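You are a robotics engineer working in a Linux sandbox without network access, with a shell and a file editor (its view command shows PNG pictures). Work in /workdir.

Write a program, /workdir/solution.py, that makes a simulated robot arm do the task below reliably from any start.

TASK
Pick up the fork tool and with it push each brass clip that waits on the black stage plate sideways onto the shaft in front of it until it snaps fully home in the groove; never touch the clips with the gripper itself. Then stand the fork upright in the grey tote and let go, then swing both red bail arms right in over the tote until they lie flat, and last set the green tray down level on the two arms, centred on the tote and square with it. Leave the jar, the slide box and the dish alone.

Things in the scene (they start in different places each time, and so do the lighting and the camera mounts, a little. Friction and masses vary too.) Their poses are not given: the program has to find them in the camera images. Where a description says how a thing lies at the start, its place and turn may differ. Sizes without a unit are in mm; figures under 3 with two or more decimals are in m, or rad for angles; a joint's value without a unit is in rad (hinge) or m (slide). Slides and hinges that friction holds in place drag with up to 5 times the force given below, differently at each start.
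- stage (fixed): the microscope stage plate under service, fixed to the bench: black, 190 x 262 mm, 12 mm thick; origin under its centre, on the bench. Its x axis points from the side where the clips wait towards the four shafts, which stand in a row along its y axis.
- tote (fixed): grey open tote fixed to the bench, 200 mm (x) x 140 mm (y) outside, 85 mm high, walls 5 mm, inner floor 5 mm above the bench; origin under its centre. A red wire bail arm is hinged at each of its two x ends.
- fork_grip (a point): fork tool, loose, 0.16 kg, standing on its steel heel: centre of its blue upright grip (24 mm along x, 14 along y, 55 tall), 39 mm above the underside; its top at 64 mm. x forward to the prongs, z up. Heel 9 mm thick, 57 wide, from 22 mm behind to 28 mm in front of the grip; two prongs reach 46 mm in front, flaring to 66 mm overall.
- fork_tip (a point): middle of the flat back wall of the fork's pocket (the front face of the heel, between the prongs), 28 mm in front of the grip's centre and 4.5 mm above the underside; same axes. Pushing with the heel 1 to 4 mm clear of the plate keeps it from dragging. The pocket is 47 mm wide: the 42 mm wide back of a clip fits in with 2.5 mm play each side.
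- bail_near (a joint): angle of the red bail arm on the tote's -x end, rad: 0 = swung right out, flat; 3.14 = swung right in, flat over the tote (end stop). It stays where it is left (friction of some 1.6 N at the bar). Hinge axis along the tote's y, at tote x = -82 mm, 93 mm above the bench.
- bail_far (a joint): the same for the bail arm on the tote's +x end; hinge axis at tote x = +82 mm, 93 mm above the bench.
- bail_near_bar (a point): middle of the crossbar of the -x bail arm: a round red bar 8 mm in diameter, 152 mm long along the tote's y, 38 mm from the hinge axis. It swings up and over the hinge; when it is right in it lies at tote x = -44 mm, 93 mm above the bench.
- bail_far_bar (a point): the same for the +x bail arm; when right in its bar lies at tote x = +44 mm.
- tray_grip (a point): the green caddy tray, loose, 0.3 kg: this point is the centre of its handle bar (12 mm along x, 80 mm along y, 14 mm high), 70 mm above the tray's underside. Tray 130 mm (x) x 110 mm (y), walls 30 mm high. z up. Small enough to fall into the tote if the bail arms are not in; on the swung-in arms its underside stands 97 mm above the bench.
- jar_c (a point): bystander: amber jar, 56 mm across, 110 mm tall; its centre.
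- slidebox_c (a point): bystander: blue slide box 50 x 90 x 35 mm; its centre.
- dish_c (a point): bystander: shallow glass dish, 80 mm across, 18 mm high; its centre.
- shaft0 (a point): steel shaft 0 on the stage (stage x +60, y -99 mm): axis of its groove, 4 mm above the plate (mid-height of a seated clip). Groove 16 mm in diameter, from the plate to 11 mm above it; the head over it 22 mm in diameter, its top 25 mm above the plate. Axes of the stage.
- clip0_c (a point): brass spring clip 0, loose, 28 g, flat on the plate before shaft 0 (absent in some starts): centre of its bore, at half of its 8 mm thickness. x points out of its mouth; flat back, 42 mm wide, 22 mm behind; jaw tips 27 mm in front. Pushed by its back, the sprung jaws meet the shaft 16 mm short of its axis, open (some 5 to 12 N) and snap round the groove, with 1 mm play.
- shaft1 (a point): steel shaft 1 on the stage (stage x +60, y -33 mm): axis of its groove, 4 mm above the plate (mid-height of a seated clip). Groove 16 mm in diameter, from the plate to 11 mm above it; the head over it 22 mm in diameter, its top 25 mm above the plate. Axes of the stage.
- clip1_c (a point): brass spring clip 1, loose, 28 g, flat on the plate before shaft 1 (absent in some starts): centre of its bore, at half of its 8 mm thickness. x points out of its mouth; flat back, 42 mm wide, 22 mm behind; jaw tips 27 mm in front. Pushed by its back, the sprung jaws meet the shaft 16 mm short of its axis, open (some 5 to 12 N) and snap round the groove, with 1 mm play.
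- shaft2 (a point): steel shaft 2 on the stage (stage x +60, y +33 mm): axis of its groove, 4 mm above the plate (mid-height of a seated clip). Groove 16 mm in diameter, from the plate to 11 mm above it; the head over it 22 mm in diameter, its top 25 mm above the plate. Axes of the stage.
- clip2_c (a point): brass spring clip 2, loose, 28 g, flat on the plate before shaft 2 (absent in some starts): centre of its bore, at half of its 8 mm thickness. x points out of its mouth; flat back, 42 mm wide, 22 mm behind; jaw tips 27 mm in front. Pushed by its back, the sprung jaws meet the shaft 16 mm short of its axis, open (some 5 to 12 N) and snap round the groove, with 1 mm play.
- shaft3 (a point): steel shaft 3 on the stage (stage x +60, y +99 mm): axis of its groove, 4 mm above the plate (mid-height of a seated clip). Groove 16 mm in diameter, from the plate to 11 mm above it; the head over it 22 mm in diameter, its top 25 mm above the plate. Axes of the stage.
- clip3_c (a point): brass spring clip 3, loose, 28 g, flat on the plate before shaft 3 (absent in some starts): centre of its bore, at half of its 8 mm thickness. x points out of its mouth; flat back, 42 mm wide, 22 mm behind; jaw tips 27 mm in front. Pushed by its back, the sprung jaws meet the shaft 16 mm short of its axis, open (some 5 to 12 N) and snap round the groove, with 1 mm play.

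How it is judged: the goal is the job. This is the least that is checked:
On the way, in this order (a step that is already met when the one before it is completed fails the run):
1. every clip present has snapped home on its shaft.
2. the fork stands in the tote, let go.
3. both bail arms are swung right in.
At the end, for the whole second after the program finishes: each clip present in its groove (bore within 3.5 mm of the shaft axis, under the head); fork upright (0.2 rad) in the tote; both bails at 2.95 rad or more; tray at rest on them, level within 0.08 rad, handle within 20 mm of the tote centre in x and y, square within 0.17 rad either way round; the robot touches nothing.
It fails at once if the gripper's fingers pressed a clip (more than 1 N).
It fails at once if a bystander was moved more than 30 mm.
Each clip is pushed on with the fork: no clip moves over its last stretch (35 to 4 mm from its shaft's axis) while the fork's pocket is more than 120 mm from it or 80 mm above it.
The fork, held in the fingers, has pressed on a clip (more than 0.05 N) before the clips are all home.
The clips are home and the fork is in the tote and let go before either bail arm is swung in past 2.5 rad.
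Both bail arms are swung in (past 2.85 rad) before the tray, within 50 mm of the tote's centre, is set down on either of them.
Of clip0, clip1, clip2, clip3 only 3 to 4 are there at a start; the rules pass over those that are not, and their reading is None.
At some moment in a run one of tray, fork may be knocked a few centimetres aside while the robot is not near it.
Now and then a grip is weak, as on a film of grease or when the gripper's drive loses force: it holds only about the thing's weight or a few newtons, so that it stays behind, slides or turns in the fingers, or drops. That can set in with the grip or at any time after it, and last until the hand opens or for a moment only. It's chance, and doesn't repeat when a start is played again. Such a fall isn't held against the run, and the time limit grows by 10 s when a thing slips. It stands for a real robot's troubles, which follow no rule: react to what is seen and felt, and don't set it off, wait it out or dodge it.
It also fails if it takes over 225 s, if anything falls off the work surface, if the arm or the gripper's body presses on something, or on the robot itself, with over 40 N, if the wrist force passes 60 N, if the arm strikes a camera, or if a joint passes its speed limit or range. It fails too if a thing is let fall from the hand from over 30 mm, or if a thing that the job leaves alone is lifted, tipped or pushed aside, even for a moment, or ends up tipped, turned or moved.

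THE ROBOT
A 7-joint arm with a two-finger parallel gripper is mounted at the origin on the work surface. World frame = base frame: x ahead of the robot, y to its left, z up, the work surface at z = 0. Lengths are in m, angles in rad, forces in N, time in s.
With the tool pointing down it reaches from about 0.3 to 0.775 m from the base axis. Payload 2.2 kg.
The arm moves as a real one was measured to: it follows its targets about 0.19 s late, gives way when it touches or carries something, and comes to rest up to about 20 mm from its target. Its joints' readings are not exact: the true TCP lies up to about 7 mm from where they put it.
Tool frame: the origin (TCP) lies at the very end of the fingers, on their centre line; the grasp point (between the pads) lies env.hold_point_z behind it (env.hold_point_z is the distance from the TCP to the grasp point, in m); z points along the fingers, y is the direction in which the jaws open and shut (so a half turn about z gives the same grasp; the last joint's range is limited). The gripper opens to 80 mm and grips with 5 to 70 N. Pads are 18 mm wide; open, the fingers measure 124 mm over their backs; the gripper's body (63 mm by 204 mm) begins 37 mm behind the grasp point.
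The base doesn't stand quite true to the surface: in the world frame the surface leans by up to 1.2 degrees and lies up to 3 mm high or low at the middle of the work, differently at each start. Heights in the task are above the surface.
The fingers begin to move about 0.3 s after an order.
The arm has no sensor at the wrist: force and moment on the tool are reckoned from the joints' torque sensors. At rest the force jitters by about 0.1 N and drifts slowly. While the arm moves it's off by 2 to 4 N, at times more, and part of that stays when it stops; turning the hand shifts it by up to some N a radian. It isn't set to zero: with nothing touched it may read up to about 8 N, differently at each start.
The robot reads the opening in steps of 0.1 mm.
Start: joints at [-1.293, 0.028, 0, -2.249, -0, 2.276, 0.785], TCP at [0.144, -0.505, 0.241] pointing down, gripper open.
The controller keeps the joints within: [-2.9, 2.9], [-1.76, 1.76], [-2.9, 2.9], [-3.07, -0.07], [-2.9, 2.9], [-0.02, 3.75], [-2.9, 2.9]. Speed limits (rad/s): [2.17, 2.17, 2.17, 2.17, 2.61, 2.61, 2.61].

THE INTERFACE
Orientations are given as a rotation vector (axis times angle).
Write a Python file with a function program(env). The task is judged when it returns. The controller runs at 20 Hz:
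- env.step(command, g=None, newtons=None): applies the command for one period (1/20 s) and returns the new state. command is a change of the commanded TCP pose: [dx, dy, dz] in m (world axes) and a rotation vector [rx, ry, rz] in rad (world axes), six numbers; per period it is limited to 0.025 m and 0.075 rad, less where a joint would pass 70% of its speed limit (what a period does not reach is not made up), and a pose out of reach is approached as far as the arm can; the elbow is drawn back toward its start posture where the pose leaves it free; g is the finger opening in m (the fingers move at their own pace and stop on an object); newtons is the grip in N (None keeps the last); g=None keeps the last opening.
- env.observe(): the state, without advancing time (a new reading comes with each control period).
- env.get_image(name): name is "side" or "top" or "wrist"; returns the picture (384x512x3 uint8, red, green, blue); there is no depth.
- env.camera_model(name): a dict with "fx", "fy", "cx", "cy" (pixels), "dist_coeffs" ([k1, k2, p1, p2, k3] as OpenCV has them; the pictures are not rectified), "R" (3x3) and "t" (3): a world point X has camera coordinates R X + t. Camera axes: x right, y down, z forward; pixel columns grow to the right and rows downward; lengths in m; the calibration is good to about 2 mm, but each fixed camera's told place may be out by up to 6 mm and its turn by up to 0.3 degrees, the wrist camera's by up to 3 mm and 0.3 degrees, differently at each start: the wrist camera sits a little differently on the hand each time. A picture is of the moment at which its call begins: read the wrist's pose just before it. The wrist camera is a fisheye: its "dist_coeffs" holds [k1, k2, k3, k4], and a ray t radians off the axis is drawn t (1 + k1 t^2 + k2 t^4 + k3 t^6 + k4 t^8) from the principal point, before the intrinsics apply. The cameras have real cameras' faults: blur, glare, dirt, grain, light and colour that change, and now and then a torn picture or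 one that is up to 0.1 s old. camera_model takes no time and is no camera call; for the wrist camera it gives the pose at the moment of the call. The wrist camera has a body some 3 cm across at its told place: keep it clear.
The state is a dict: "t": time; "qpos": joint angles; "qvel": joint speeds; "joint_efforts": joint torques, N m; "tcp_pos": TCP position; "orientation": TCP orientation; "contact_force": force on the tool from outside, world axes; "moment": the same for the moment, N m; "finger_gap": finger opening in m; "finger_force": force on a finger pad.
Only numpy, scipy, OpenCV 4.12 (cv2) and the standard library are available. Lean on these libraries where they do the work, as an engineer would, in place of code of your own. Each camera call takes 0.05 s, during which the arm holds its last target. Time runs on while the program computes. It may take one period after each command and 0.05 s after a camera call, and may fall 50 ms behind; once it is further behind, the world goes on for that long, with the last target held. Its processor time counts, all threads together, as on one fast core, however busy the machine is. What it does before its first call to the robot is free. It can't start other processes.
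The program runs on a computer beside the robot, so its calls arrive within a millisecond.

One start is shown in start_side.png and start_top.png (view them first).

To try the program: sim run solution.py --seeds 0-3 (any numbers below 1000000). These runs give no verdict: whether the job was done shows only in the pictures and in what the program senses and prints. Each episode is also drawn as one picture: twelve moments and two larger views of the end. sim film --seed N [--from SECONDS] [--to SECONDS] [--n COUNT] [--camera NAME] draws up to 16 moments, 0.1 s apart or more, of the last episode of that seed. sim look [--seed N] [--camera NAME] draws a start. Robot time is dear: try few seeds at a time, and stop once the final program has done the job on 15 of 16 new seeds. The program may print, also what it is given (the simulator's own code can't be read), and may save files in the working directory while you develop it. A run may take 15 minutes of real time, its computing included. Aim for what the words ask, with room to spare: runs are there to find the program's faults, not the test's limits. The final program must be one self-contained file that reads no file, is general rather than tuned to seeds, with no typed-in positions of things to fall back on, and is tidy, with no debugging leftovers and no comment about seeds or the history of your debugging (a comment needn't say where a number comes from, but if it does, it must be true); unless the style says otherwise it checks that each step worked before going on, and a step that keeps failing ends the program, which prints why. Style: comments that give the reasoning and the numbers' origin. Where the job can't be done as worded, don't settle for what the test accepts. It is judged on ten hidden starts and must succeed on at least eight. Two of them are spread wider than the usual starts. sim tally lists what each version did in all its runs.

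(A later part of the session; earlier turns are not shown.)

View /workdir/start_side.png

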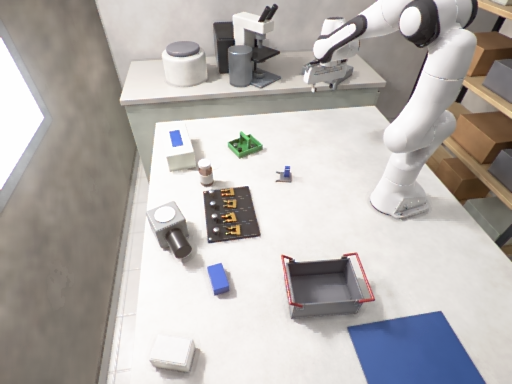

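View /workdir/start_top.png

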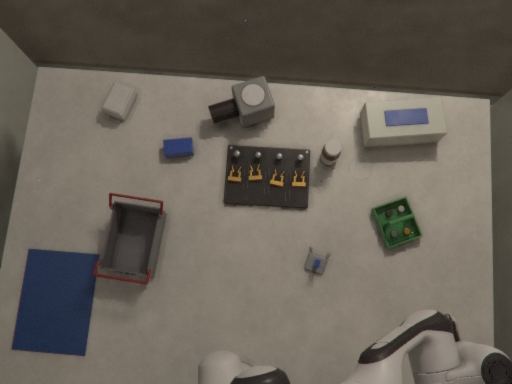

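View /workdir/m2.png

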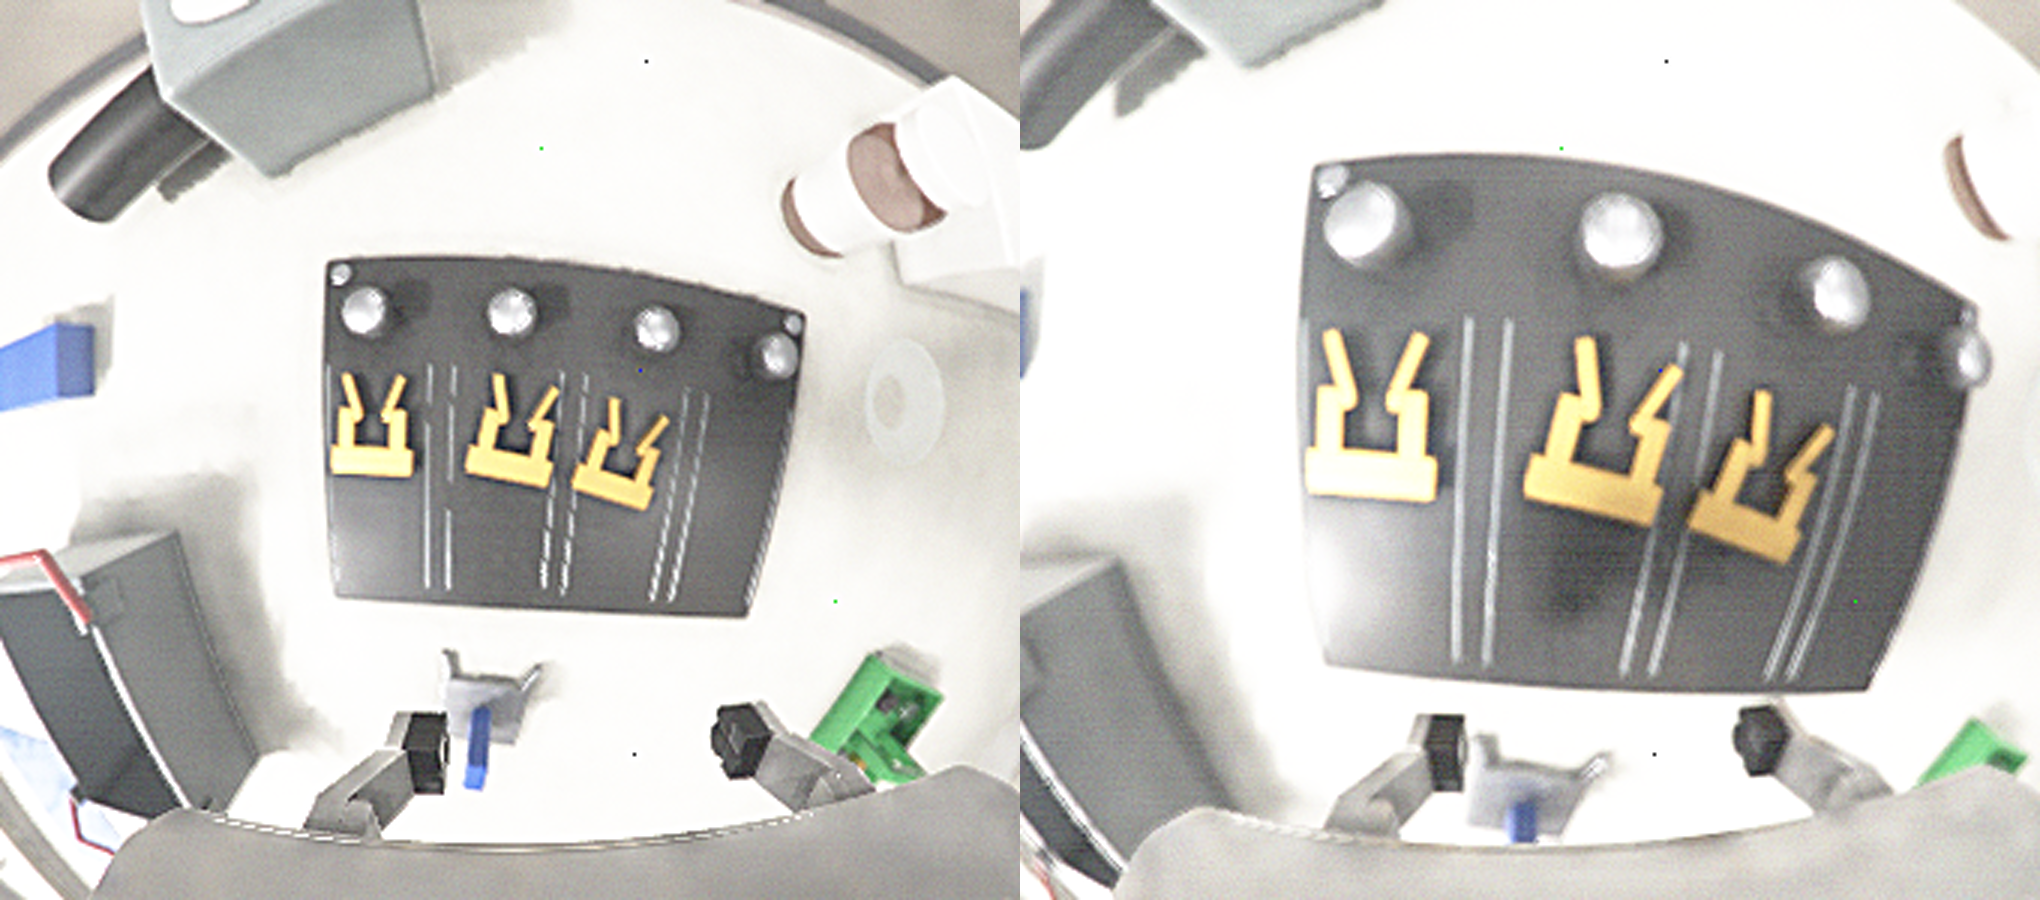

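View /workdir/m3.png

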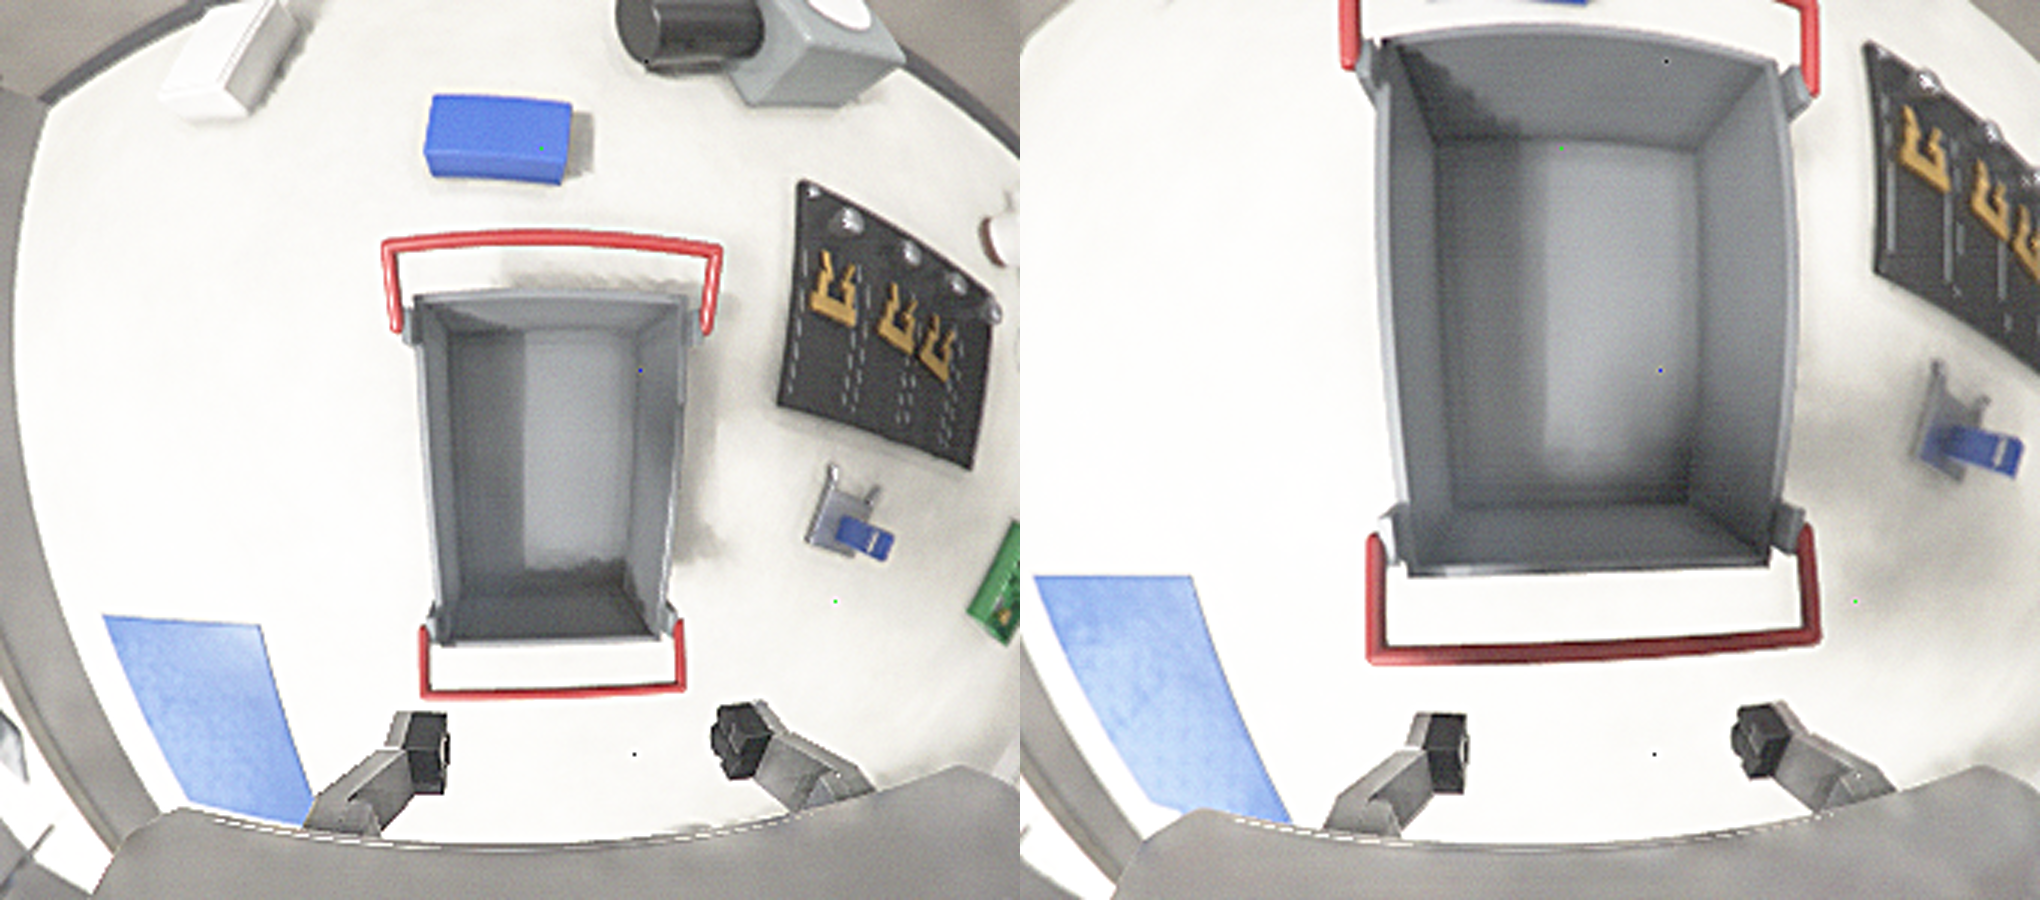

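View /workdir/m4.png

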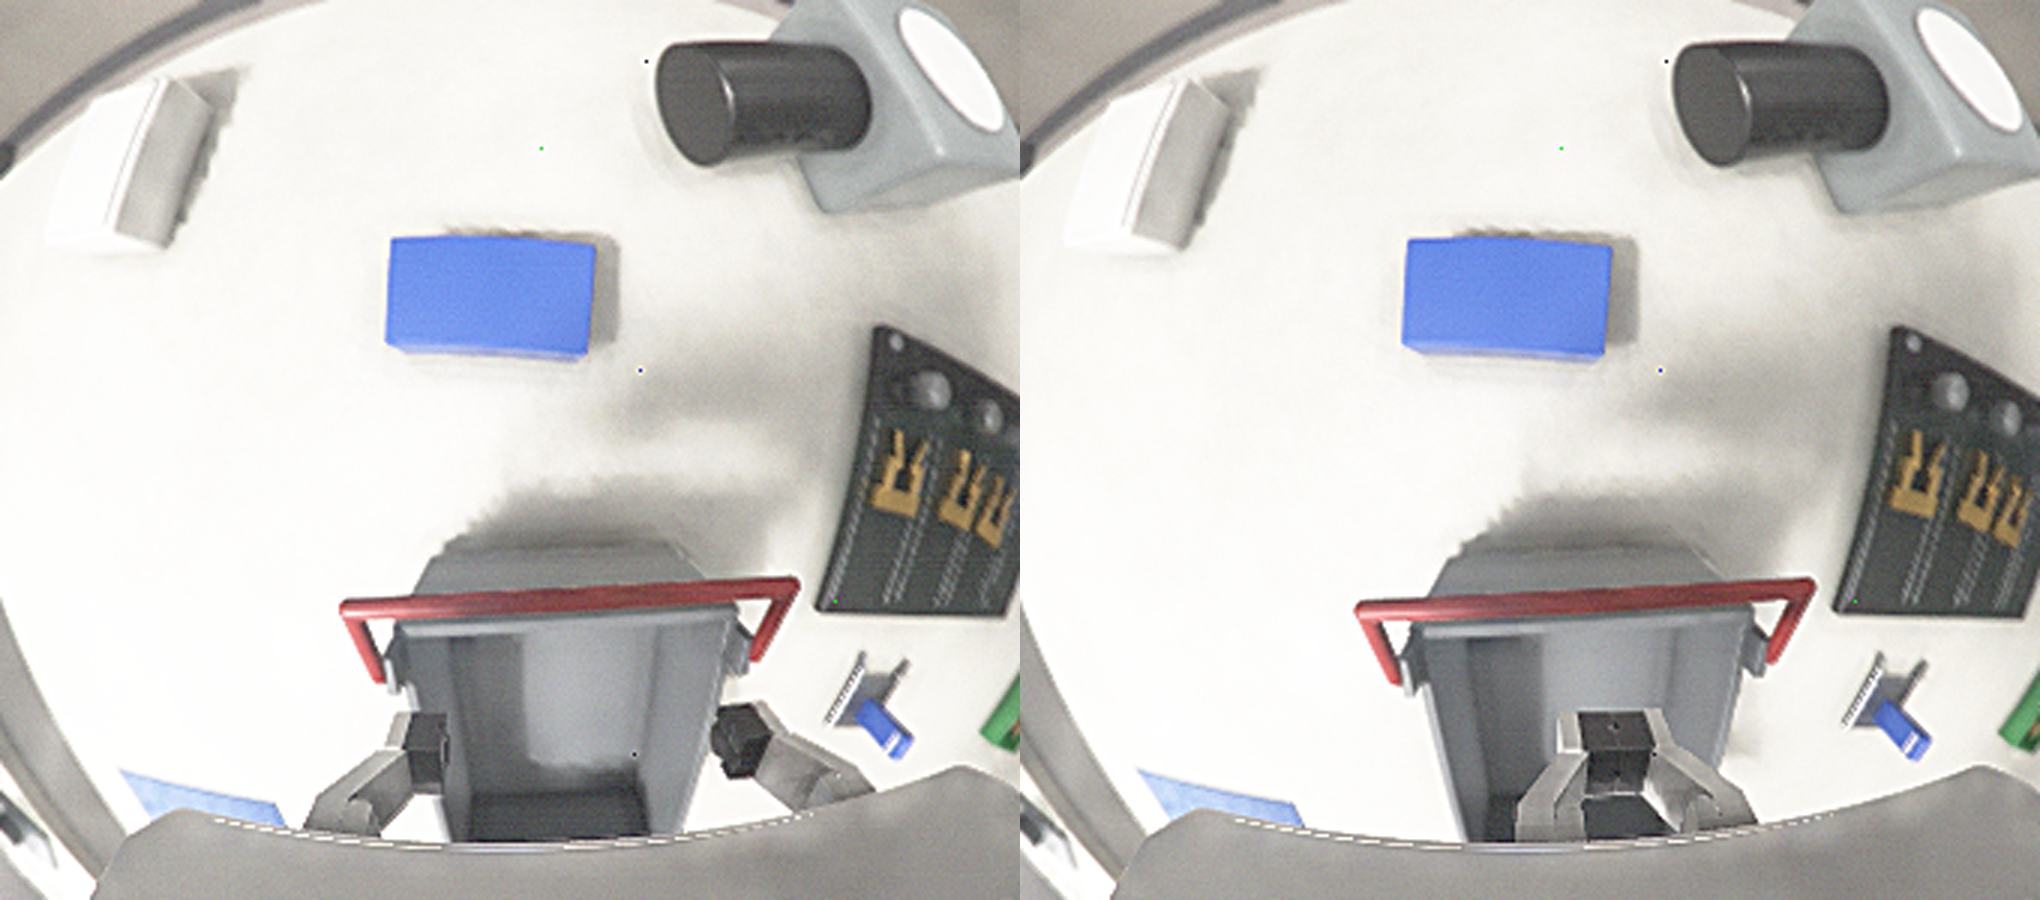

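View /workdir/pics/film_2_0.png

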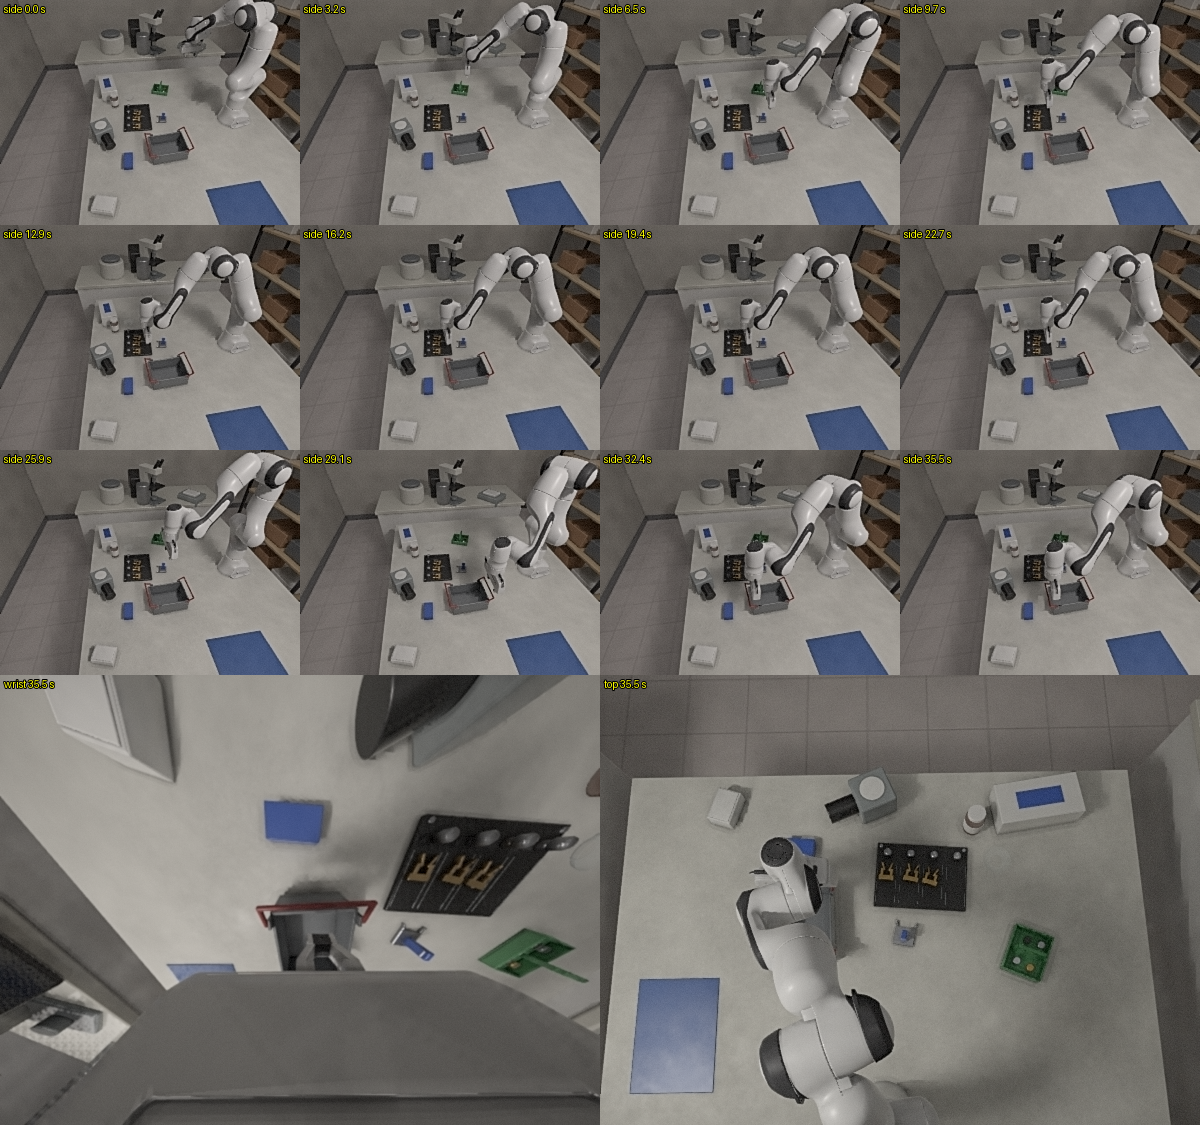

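```bash
cd /workdir; cat > t2.py <<'E'
import pickle,numpy as np,cv2
from scipy.spatial.transform import Rotation as Rot
np.set_printoptions(precision=2,suppress=True,linewidth=160)
log,shots=pickle.load(open('d/p1.pkl','rb'))
L=[l for l in log if 11.3<l['t']<23.6]
p0=L[0]['cp']
for l in L[::3]:
    print('%.2f'%l['t'],(l['cp']-p0)*1e3,(l['tcp_pos']-p0)*1e3,(Rot.from_rotvec(l['orientation'])*Rot.from_rotvec(l['cR']).inv()).as_rotvec()*1e3,l['contact_force'],l['moment'])
for l in log[-50:]: print('%.2f %.4f %.1f'%(l['t'],l['finger_gap'],l['finger_force']),end=' | ')
def proj(m,X):
    c=X@m['R'].T+m['t'];r=np.hypot(c[...,0],c[...,1]);t=np.arctan2(r,c[...,2]);k=m['dist_coeffs']
    d=t*(1+k[0]*t**2+k[1]*t**4)/np.maximum(r,1e-9)
    return np.stack([m['fx']*c[...,0]*d+m['cx'],m['fy']*c[...,1]*d+m['cy']],-1)
def ortho(name,c,z,half,res):
    im=np.mean([s[0] for s in shots[name]],0).astype(np.uint8);m=shots[name][1][1]
    a=np.arange(-half,half,res);X=np.stack(np.broadcast_arrays(c[0]-a[:,None],c[1]-a[None,:],z),-1)
    uv=proj(m,X).astype(np.float32)
    return cv2.remap(im,uv[...,0],uv[...,1],cv2.INTER_CUBIC)[...,::-1]
cv2.imwrite('m0.png',np.hstack([ortho('stage',(.63,-.11),.012,.15,.0003),ortho('stage2',(.63,-.11),.012,.15,.0003)]))
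cv2.imwrite('m1.png',np.hstack([ortho('stage2',(.62,-.08),.02,.05,.0001),ortho('fork2',(.47,-.065),.009,.05,.0001)]))
E
python3 t2.py
```

View /workdir/m0.png

View /workdir/m1.png

```text
11.35 [0. 0. 0.] [-2.9  -1.75 -4.27] [ 4.43  4.34 18.16] [-9.47 -2.77 -3.84] [-0.66  1.67  0.43]
11.65 [1.5 0.  0. ] [-2.86 -1.47 -4.33] [ 3.05  4.67 19.33] [-9.3  -2.64 -3.59] [-0.65  1.64  0.42]
11.80 [3. 0. 0.] [-2.22 -1.69 -3.91] [ 2.05  3.58 19.44] [-8.44 -2.7  -3.67] [-0.65  1.52  0.38]
11.95 [4.5 0.  0. ] [-0.97 -1.85 -3.09] [ 0.74  1.38 19.75] [-7.66 -2.81 -3.96] [-0.65  1.38  0.34]
12.10 [6. 0. 0.] [ 0.38 -1.69 -2.25] [ 0.08 -1.03 19.49] [-8.09 -3.22 -3.84] [-0.7   1.44  0.35]
12.25 [7.5 0.  0. ] [ 1.75 -1.67 -1.36] [-0.58 -3.55 18.87] [-8.23 -2.58 -3.58] [-0.62  1.5   0.37]
12.40 [9. 0. 0.] [ 3.01 -1.56 -0.54] [-1.08 -5.82 18.41] [-9.07 -2.42 -3.1 ] [-0.57  1.61  0.41]
12.55 [10.5  0.   0. ] [ 4.31 -1.58  0.3 ] [-1.63 -8.22 17.74] [-8.04 -2.4  -2.9 ] [-0.54  1.44  0.36]
12.70 [12.  0.  0.] [ 5.72 -1.61  0.74] [ -2.07 -10.24  17.16] [-7.95 -2.19 -3.1 ] [-0.53  1.45  0.36]
12.85 [13.5  0.   0. ] [ 7.32 -1.55  0.73] [ -2.37 -11.96  16.92] [-7.76 -2.13 -2.52] [-0.47  1.38  0.34]
13.00 [15.  0.  0.] [ 9.   -1.56  0.51] [ -2.6  -13.55  16.48] [-7.51 -2.76 -2.25] [-0.56  1.36  0.32]
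13.15 [15.  0.  0.] [10.61 -1.57  0.31] [ -2.83 -15.06  16.03] [-7.28 -2.75 -2.17] [-0.55  1.34  0.32]
13.30 [15.  0.  0.] [11.3  -1.56  0.04] [ -2.94 -15.5   15.59] [-7.97 -3.4  -2.43] [-0.65  1.43  0.33]
13.45 [15.  0.  0.] [11.4  -1.62 -0.06] [ -3.08 -15.46  14.86] [-8.54 -2.99 -1.96] [-0.6   1.51  0.37]
13.60 [14.  0.  0.] [11.41 -1.59 -0.07] [ -3.17 -15.39  14.4 ] [-8.49 -3.12 -1.93] [-0.61  1.5   0.36]
13.75 [12.5  0.   0. ] [11.42 -1.66 -0.06] [ -3.26 -15.4   13.75] [-8.35 -3.11 -2.01] [-0.62  1.46  0.35]
13.90 [11.  0.  0.] [11.38 -1.86 -0.06] [ -3.41 -15.39  12.92] [-8.41 -2.72 -1.83] [-0.54  1.5   0.36]
14.05 [9.5 0.  0. ] [11.35 -2.07 -0.08] [ -3.52 -15.33  12.12] [-8.58 -2.43 -1.95] [-0.5   1.51  0.37]
14.20 [8. 0. 0.] [11.29 -2.3  -0.12] [ -3.67 -15.23  11.4 ] [-8.4  -2.46 -1.89] [-0.51  1.52  0.37]
14.35 [6.5 0.  0. ] [11.13 -2.49 -0.18] [ -3.75 -14.99  10.6 ] [-8.32 -2.52 -1.83] [-0.5   1.49  0.36]
14.50 [5. 0. 0.] [10.25 -2.53 -0.79] [ -3.57 -13.29  10.03] [-7.96 -2.68 -1.48] [-0.54  1.41  0.34]
14.65 [3.5 0.  0. ] [ 8.92 -2.51 -1.73] [ -3.2  -10.69   9.35] [-7.53 -3.18 -2.36] [-0.64  1.35  0.31]
14.80 [2. 0. 0.] [ 7.62 -2.51 -2.58] [-2.88 -8.21  8.72] [-7.22 -3.06 -2.26] [-0.6   1.28  0.3 ]
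14.95 [0.5 0.  0. ] [ 6.34 -2.5  -3.46] [-2.53 -5.76  8.03] [-6.92 -2.98 -2.23] [-0.6   1.22  0.28]
15.10 [0. 0. 0.] [ 5.1  -2.53 -4.27] [-2.21 -3.42  7.39] [-7.13 -2.87 -1.62] [-0.58  1.28  0.31]
15.25 [0. 0. 0.] [ 4.39 -2.51 -4.79] [-2.07 -2.04  7.06] [-7.45 -3.26 -1.28] [-0.63  1.31  0.31]
15.40 [0. 0. 0.] [ 4.29 -2.53 -4.84] [-2.1  -1.83  6.78] [-7.46 -3.43 -1.53] [-0.65  1.31  0.31]
15.55 [0.  0.5 0. ] [ 4.29 -2.51 -4.85] [-2.14 -1.84  6.49] [-7.51 -3.7  -1.69] [-0.67  1.33  0.31]
15.70 [0. 2. 0.] [ 4.38 -2.16 -4.8 ] [-2.06 -1.92  6.73] [-7.22 -3.36 -1.4 ] [-0.63  1.26  0.3 ]
15.85 [0.  3.5 0. ] [ 4.45 -0.97 -4.89] [-1.75 -1.73  8.19] [-7.98 -3.47 -1.74] [-0.68  1.4   0.34]
16.00 [0. 5. 0.] [ 4.47  0.66 -5.07] [-1.4  -1.25 10.25] [-7.85 -2.81 -1.95] [-0.57  1.41  0.35]
16.15 [0.  6.5 0. ] [ 4.55  2.23 -5.16] [-1.08 -1.06 12.3 ] [-8.11 -3.05 -2.32] [-0.61  1.43  0.35]
16.30 [0. 8. 0.] [ 4.56  3.64 -5.31] [-0.75 -0.66 14.12] [-8.01 -3.37 -2.01] [-0.64  1.43  0.35]
16.45 [0.  9.5 0. ] [ 4.59  5.07 -5.44] [-0.44 -0.36 16.03] [-8.06 -3.31 -2.07] [-0.66  1.4   0.35]
16.60 [ 0. 11.  0.] [ 4.6   6.49 -5.55] [-0.1  -0.02 17.88] [-7.63 -3.09 -2.05] [-0.61  1.35  0.33]
16.75 [ 0.  12.5  0. ] [ 4.63  7.87 -5.68] [ 0.17  0.28 19.68] [-8.26 -2.76 -2.57] [-0.61  1.44  0.36]
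16.90 [ 0. 14.  0.] [ 4.65  9.37 -5.81] [ 0.52  0.63 21.68] [-7.23 -3.5  -2.44] [-0.74  1.29  0.31]
17.05 [ 0. 15.  0.] [ 4.66 10.74 -5.94] [ 0.79  0.99 23.5 ] [-7.41 -3.82 -2.  ] [-0.73  1.31  0.32]
17.20 [ 0. 15.  0.] [ 4.72 11.95 -6.  ] [ 1.02  1.15 24.8 ] [-7.54 -3.74 -2.1 ] [-0.72  1.34  0.33]
17.35 [ 0. 15.  0.] [ 4.71 12.15 -6.03] [ 0.95  1.23 25.04] [-7.48 -3.93 -2.29] [-0.78  1.33  0.32]
17.50 [ 0. 15.  0.] [ 4.67 11.9  -6.04] [ 0.81  1.26 24.5 ] [-7.82 -4.52 -2.45] [-0.88  1.36  0.32]
17.65 [ 0.  13.5  0. ] [ 4.62 11.72 -6.06] [ 0.79  1.35 24.08] [-7.96 -4.47 -3.05] [-0.89  1.41  0.34]
17.80 [ 0. 12.  0.] [ 4.53 10.88 -6.05] [ 0.24  1.34 22.69] [-8.24 -2.98 -2.56] [-0.66  1.45  0.36]
17.95 [ 0.  10.5  0. ] [ 4.35  9.61 -6.04] [-0.65  1.53 20.88] [-7.7  -2.67 -2.53] [-0.59  1.35  0.34]
18.10 [0. 9. 0.] [ 4.16  8.35 -6.05] [-1.52  1.67 18.95] [-7.16 -2.47 -1.97] [-0.49  1.27  0.32]
18.25 [0.  7.5 0. ] [ 3.98  7.23 -6.09] [-2.32  1.87 17.21] [-7.65 -2.46 -2.46] [-0.53  1.33  0.34]
18.40 [0. 6. 0.] [ 3.81  6.13 -6.11] [-3.1   2.   15.53] [-7.08 -2.99 -2.51] [-0.63  1.28  0.31]
18.55 [0.  4.5 0. ] [ 3.65  4.95 -6.09] [-3.92  2.08 13.71] [-7.04 -2.64 -1.71] [-0.54  1.25  0.3 ]
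18.70 [0. 3. 0.] [ 3.45  3.79 -6.1 ] [-4.76  2.25 12.  ] [-7.27 -2.52 -2.27] [-0.52  1.31  0.33]
18.85 [0.  1.5 0. ] [ 3.29  2.67 -6.11] [-5.55  2.4  10.35] [-7.37 -2.52 -2.35] [-0.52  1.31  0.32]
19.00 [0. 0. 0.] [ 3.1   1.53 -6.1 ] [-6.37  2.53  8.7 ] [-7.11 -3.12 -2.44] [-0.6   1.24  0.29]
19.15 [0. 0. 0.] [ 2.91  0.45 -6.14] [-7.14  2.76  7.12] [-6.34 -2.68 -2.55] [-0.56  1.15  0.28]
19.30 [0. 0. 0.] [ 2.86  0.13 -6.14] [-7.35  2.82  6.57] [-6.82 -2.22 -2.54] [-0.47  1.19  0.29]
19.45 [0. 0. 0.] [ 2.88  0.12 -6.12] [-7.39  2.75  6.64] [-6.88 -2.23 -2.44] [-0.48  1.19  0.29]
19.60 [0. 0. 1.] [ 2.9   0.11 -6.09] [-7.37  2.65  6.56] [-6.61 -2.14 -2.44] [-0.46  1.19  0.28]
19.75 [0.  0.  2.5] [ 2.96  0.11 -5.96] [-7.43  2.46  6.64] [-6.77 -2.2  -2.58] [-0.46  1.2   0.29]
19.90 [0. 0. 4.] [ 3.39 -0.02 -5.02] [-7.67  0.83  6.48] [-7.08 -2.3  -2.74] [-0.51  1.23  0.29]
20.05 [0.  0.  5.5] [ 4.16 -0.07 -3.47] [-8.1  -1.88  6.59] [-7.44 -2.   -2.62] [-0.43  1.31  0.32]
20.20 [0. 0. 7.] [ 4.87 -0.25 -1.92] [-8.51 -4.49  6.35] [-7.23 -2.   -2.73] [-0.43  1.32  0.33]
20.35 [0.  0.  8.5] [ 5.55 -0.36 -0.51] [-8.96 -6.99  6.45] [-7.64 -2.8  -3.05] [-0.61  1.39  0.32]
20.50 [ 0.  0. 10.] [ 6.18 -0.45  0.83] [-9.32 -9.25  6.37] [-6.71 -3.01 -3.41] [-0.65  1.25  0.28]
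20.65 [ 0.   0.  11.5] [ 6.84 -0.58  2.24] [ -9.72 -11.69   6.31] [-6.46 -2.82 -3.57] [-0.64  1.2   0.26]
20.80 [ 0.  0. 13.] [ 7.48 -0.61  3.62] [-10.09 -14.06   6.43] [-7.07 -2.53 -3.17] [-0.54  1.31  0.3 ]
20.95 [ 0.   0.  14.5] [ 8.05 -0.73  5.  ] [-10.44 -16.37   6.31] [-7.51 -2.41 -3.46] [-0.58  1.39  0.31]
21.10 [ 0.  0. 15.] [ 8.22 -0.76  6.36] [-10.63 -17.12   6.3 ] [-7.62 -2.56 -3.05] [-0.58  1.38  0.31]
21.25 [ 0.  0. 15.] [ 8.19 -0.81  7.37] [-10.7  -17.46   6.17] [-7.59 -2.61 -2.69] [-0.54  1.38  0.32]
21.40 [ 0.  0. 15.] [ 8.07 -0.77  7.6 ] [-10.67 -17.47   6.22] [-7.58 -2.2  -2.47] [-0.49  1.39  0.32]
21.55 [ 0.   0.  14.5] [ 7.94 -0.74  7.5 ] [-10.64 -17.21   6.28] [-7.79 -1.92 -2.81] [-0.46  1.38  0.32]
21.70 [ 0.  0. 13.] [ 7.77 -0.72  7.38] [-10.57 -16.88   6.2 ] [-7.61 -2.18 -2.87] [-0.46  1.37  0.32]
21.85 [ 0.   0.  11.5] [ 7.19 -0.61  6.99] [-10.38 -15.79   6.26] [-6.92 -1.84 -2.33] [-0.4   1.28  0.3 ]
22.00 [ 0.  0. 10.] [ 6.47 -0.52  6.47] [-10.17 -14.33   6.26] [-7.37 -1.98 -1.99] [-0.42  1.32  0.31]
22.15 [0.  0.  8.5] [ 5.75 -0.43  5.95] [ -9.94 -12.94   6.18] [-7.31 -1.95 -2.05] [-0.42  1.28  0.31]
22.30 [0. 0. 7.] [ 5.1  -0.28  5.5 ] [ -9.69 -11.66   6.2 ] [-7.13 -1.91 -1.97] [-0.41  1.28  0.29]
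22.45 [0.  0.  5.5] [ 4.44 -0.2   5.04] [ -9.47 -10.35   6.12] [-6.81 -1.76 -1.73] [-0.36  1.22  0.29]
22.60 [0. 0. 4.] [ 3.79 -0.09  4.58] [-9.26 -9.11  6.17] [-6.88 -2.02 -1.89] [-0.44  1.23  0.3 ]
22.75 [0.  0.  2.5] [3.13 0.02 4.13] [-9.04 -7.8   6.13] [-6.41 -2.23 -2.43] [-0.48  1.17  0.27]
22.90 [0. 0. 1.] [2.55 0.13 3.41] [-8.79 -6.27  6.19] [-6.53 -1.78 -1.79] [-0.35  1.17  0.28]
23.05 [ 0.  0. -0.] [2.   0.22 2.22] [-8.43 -4.24  6.17] [-7.03 -3.09 -1.16] [-0.58  1.23  0.28]
23.20 [ 0.  0. -0.] [1.35 0.32 0.88] [-8.02 -1.89  6.1 ] [-7.49 -2.66 -1.67] [-0.52  1.31  0.32]
23.35 [ 0.  0. -0.] [1.18 0.37 0.48] [-7.93 -1.22  6.15] [-7.21 -2.52 -1.59] [-0.5   1.28  0.3 ]
23.50 [ 0.  0. -0.] [1.15 0.39 0.46] [-7.91 -1.14  6.19] [-7.18 -2.56 -1.52] [-0.49  1.29  0.31]
31.20 0.0805 0.0 | 31.25 0.0805 0.0 | 31.30 0.0805 0.0 | 31.35 0.0805 0.0 | 31.40 0.0805 0.0 | 31.45 0.0805 0.0 | 31.50 0.0783 0.0 | 31.55 0.0744 0.0 | 31.60 0.0696 0.0 | 31.65 0.0648 0.0 | 31.70 0.0598 0.0 | 31.75 0.0549 0.0 | 31.80 0.0498 0.0 | 31.85 0.0449 0.0 | 31.90 0.0398 0.0 | 31.95 0.0349 0.0 | 32.00 0.0298 0.0 | 32.05 0.0249 0.0 | 32.10 0.0198 0.0 | 32.15 0.0161 0.0 | 32.20 0.0147 0.0 | 32.25 0.0143 0.0 | 32.30 0.0141 0.0 | 32.35 0.0141 0.0 | 32.40 0.0140 0.0 | 32.45 0.0140 0.0 | 32.50 0.0140 0.0 | 32.55 0.0140 0.0 | 32.60 0.0140 0.0 | 32.65 0.0140 0.0 | 32.85 0.0140 0.0 | 32.90 0.0140 0.0 | 32.95 0.0140 0.0 | 33.00 0.0140 0.0 | 33.05 0.0140 0.0 | 33.10 0.0140 0.0 | 33.15 0.0119 0.0 | 33.20 0.0078 0.0 | 33.25 0.0033 0.0 | 33.30 0.0012 0.0 | 33.35 0.0004 0.0 | 33.40 0.0004 0.0 | 33.45 0.0004 0.0 | 33.50 0.0004 0.0 | 33.55 0.0004 0.0 | 33.60 0.0004 0.0 | 33.65 0.0004 0.0 | 33.70 0.0004 0.0 | 33.75 0.0004 0.0 | 33.80 0.0004 0.0 |
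```

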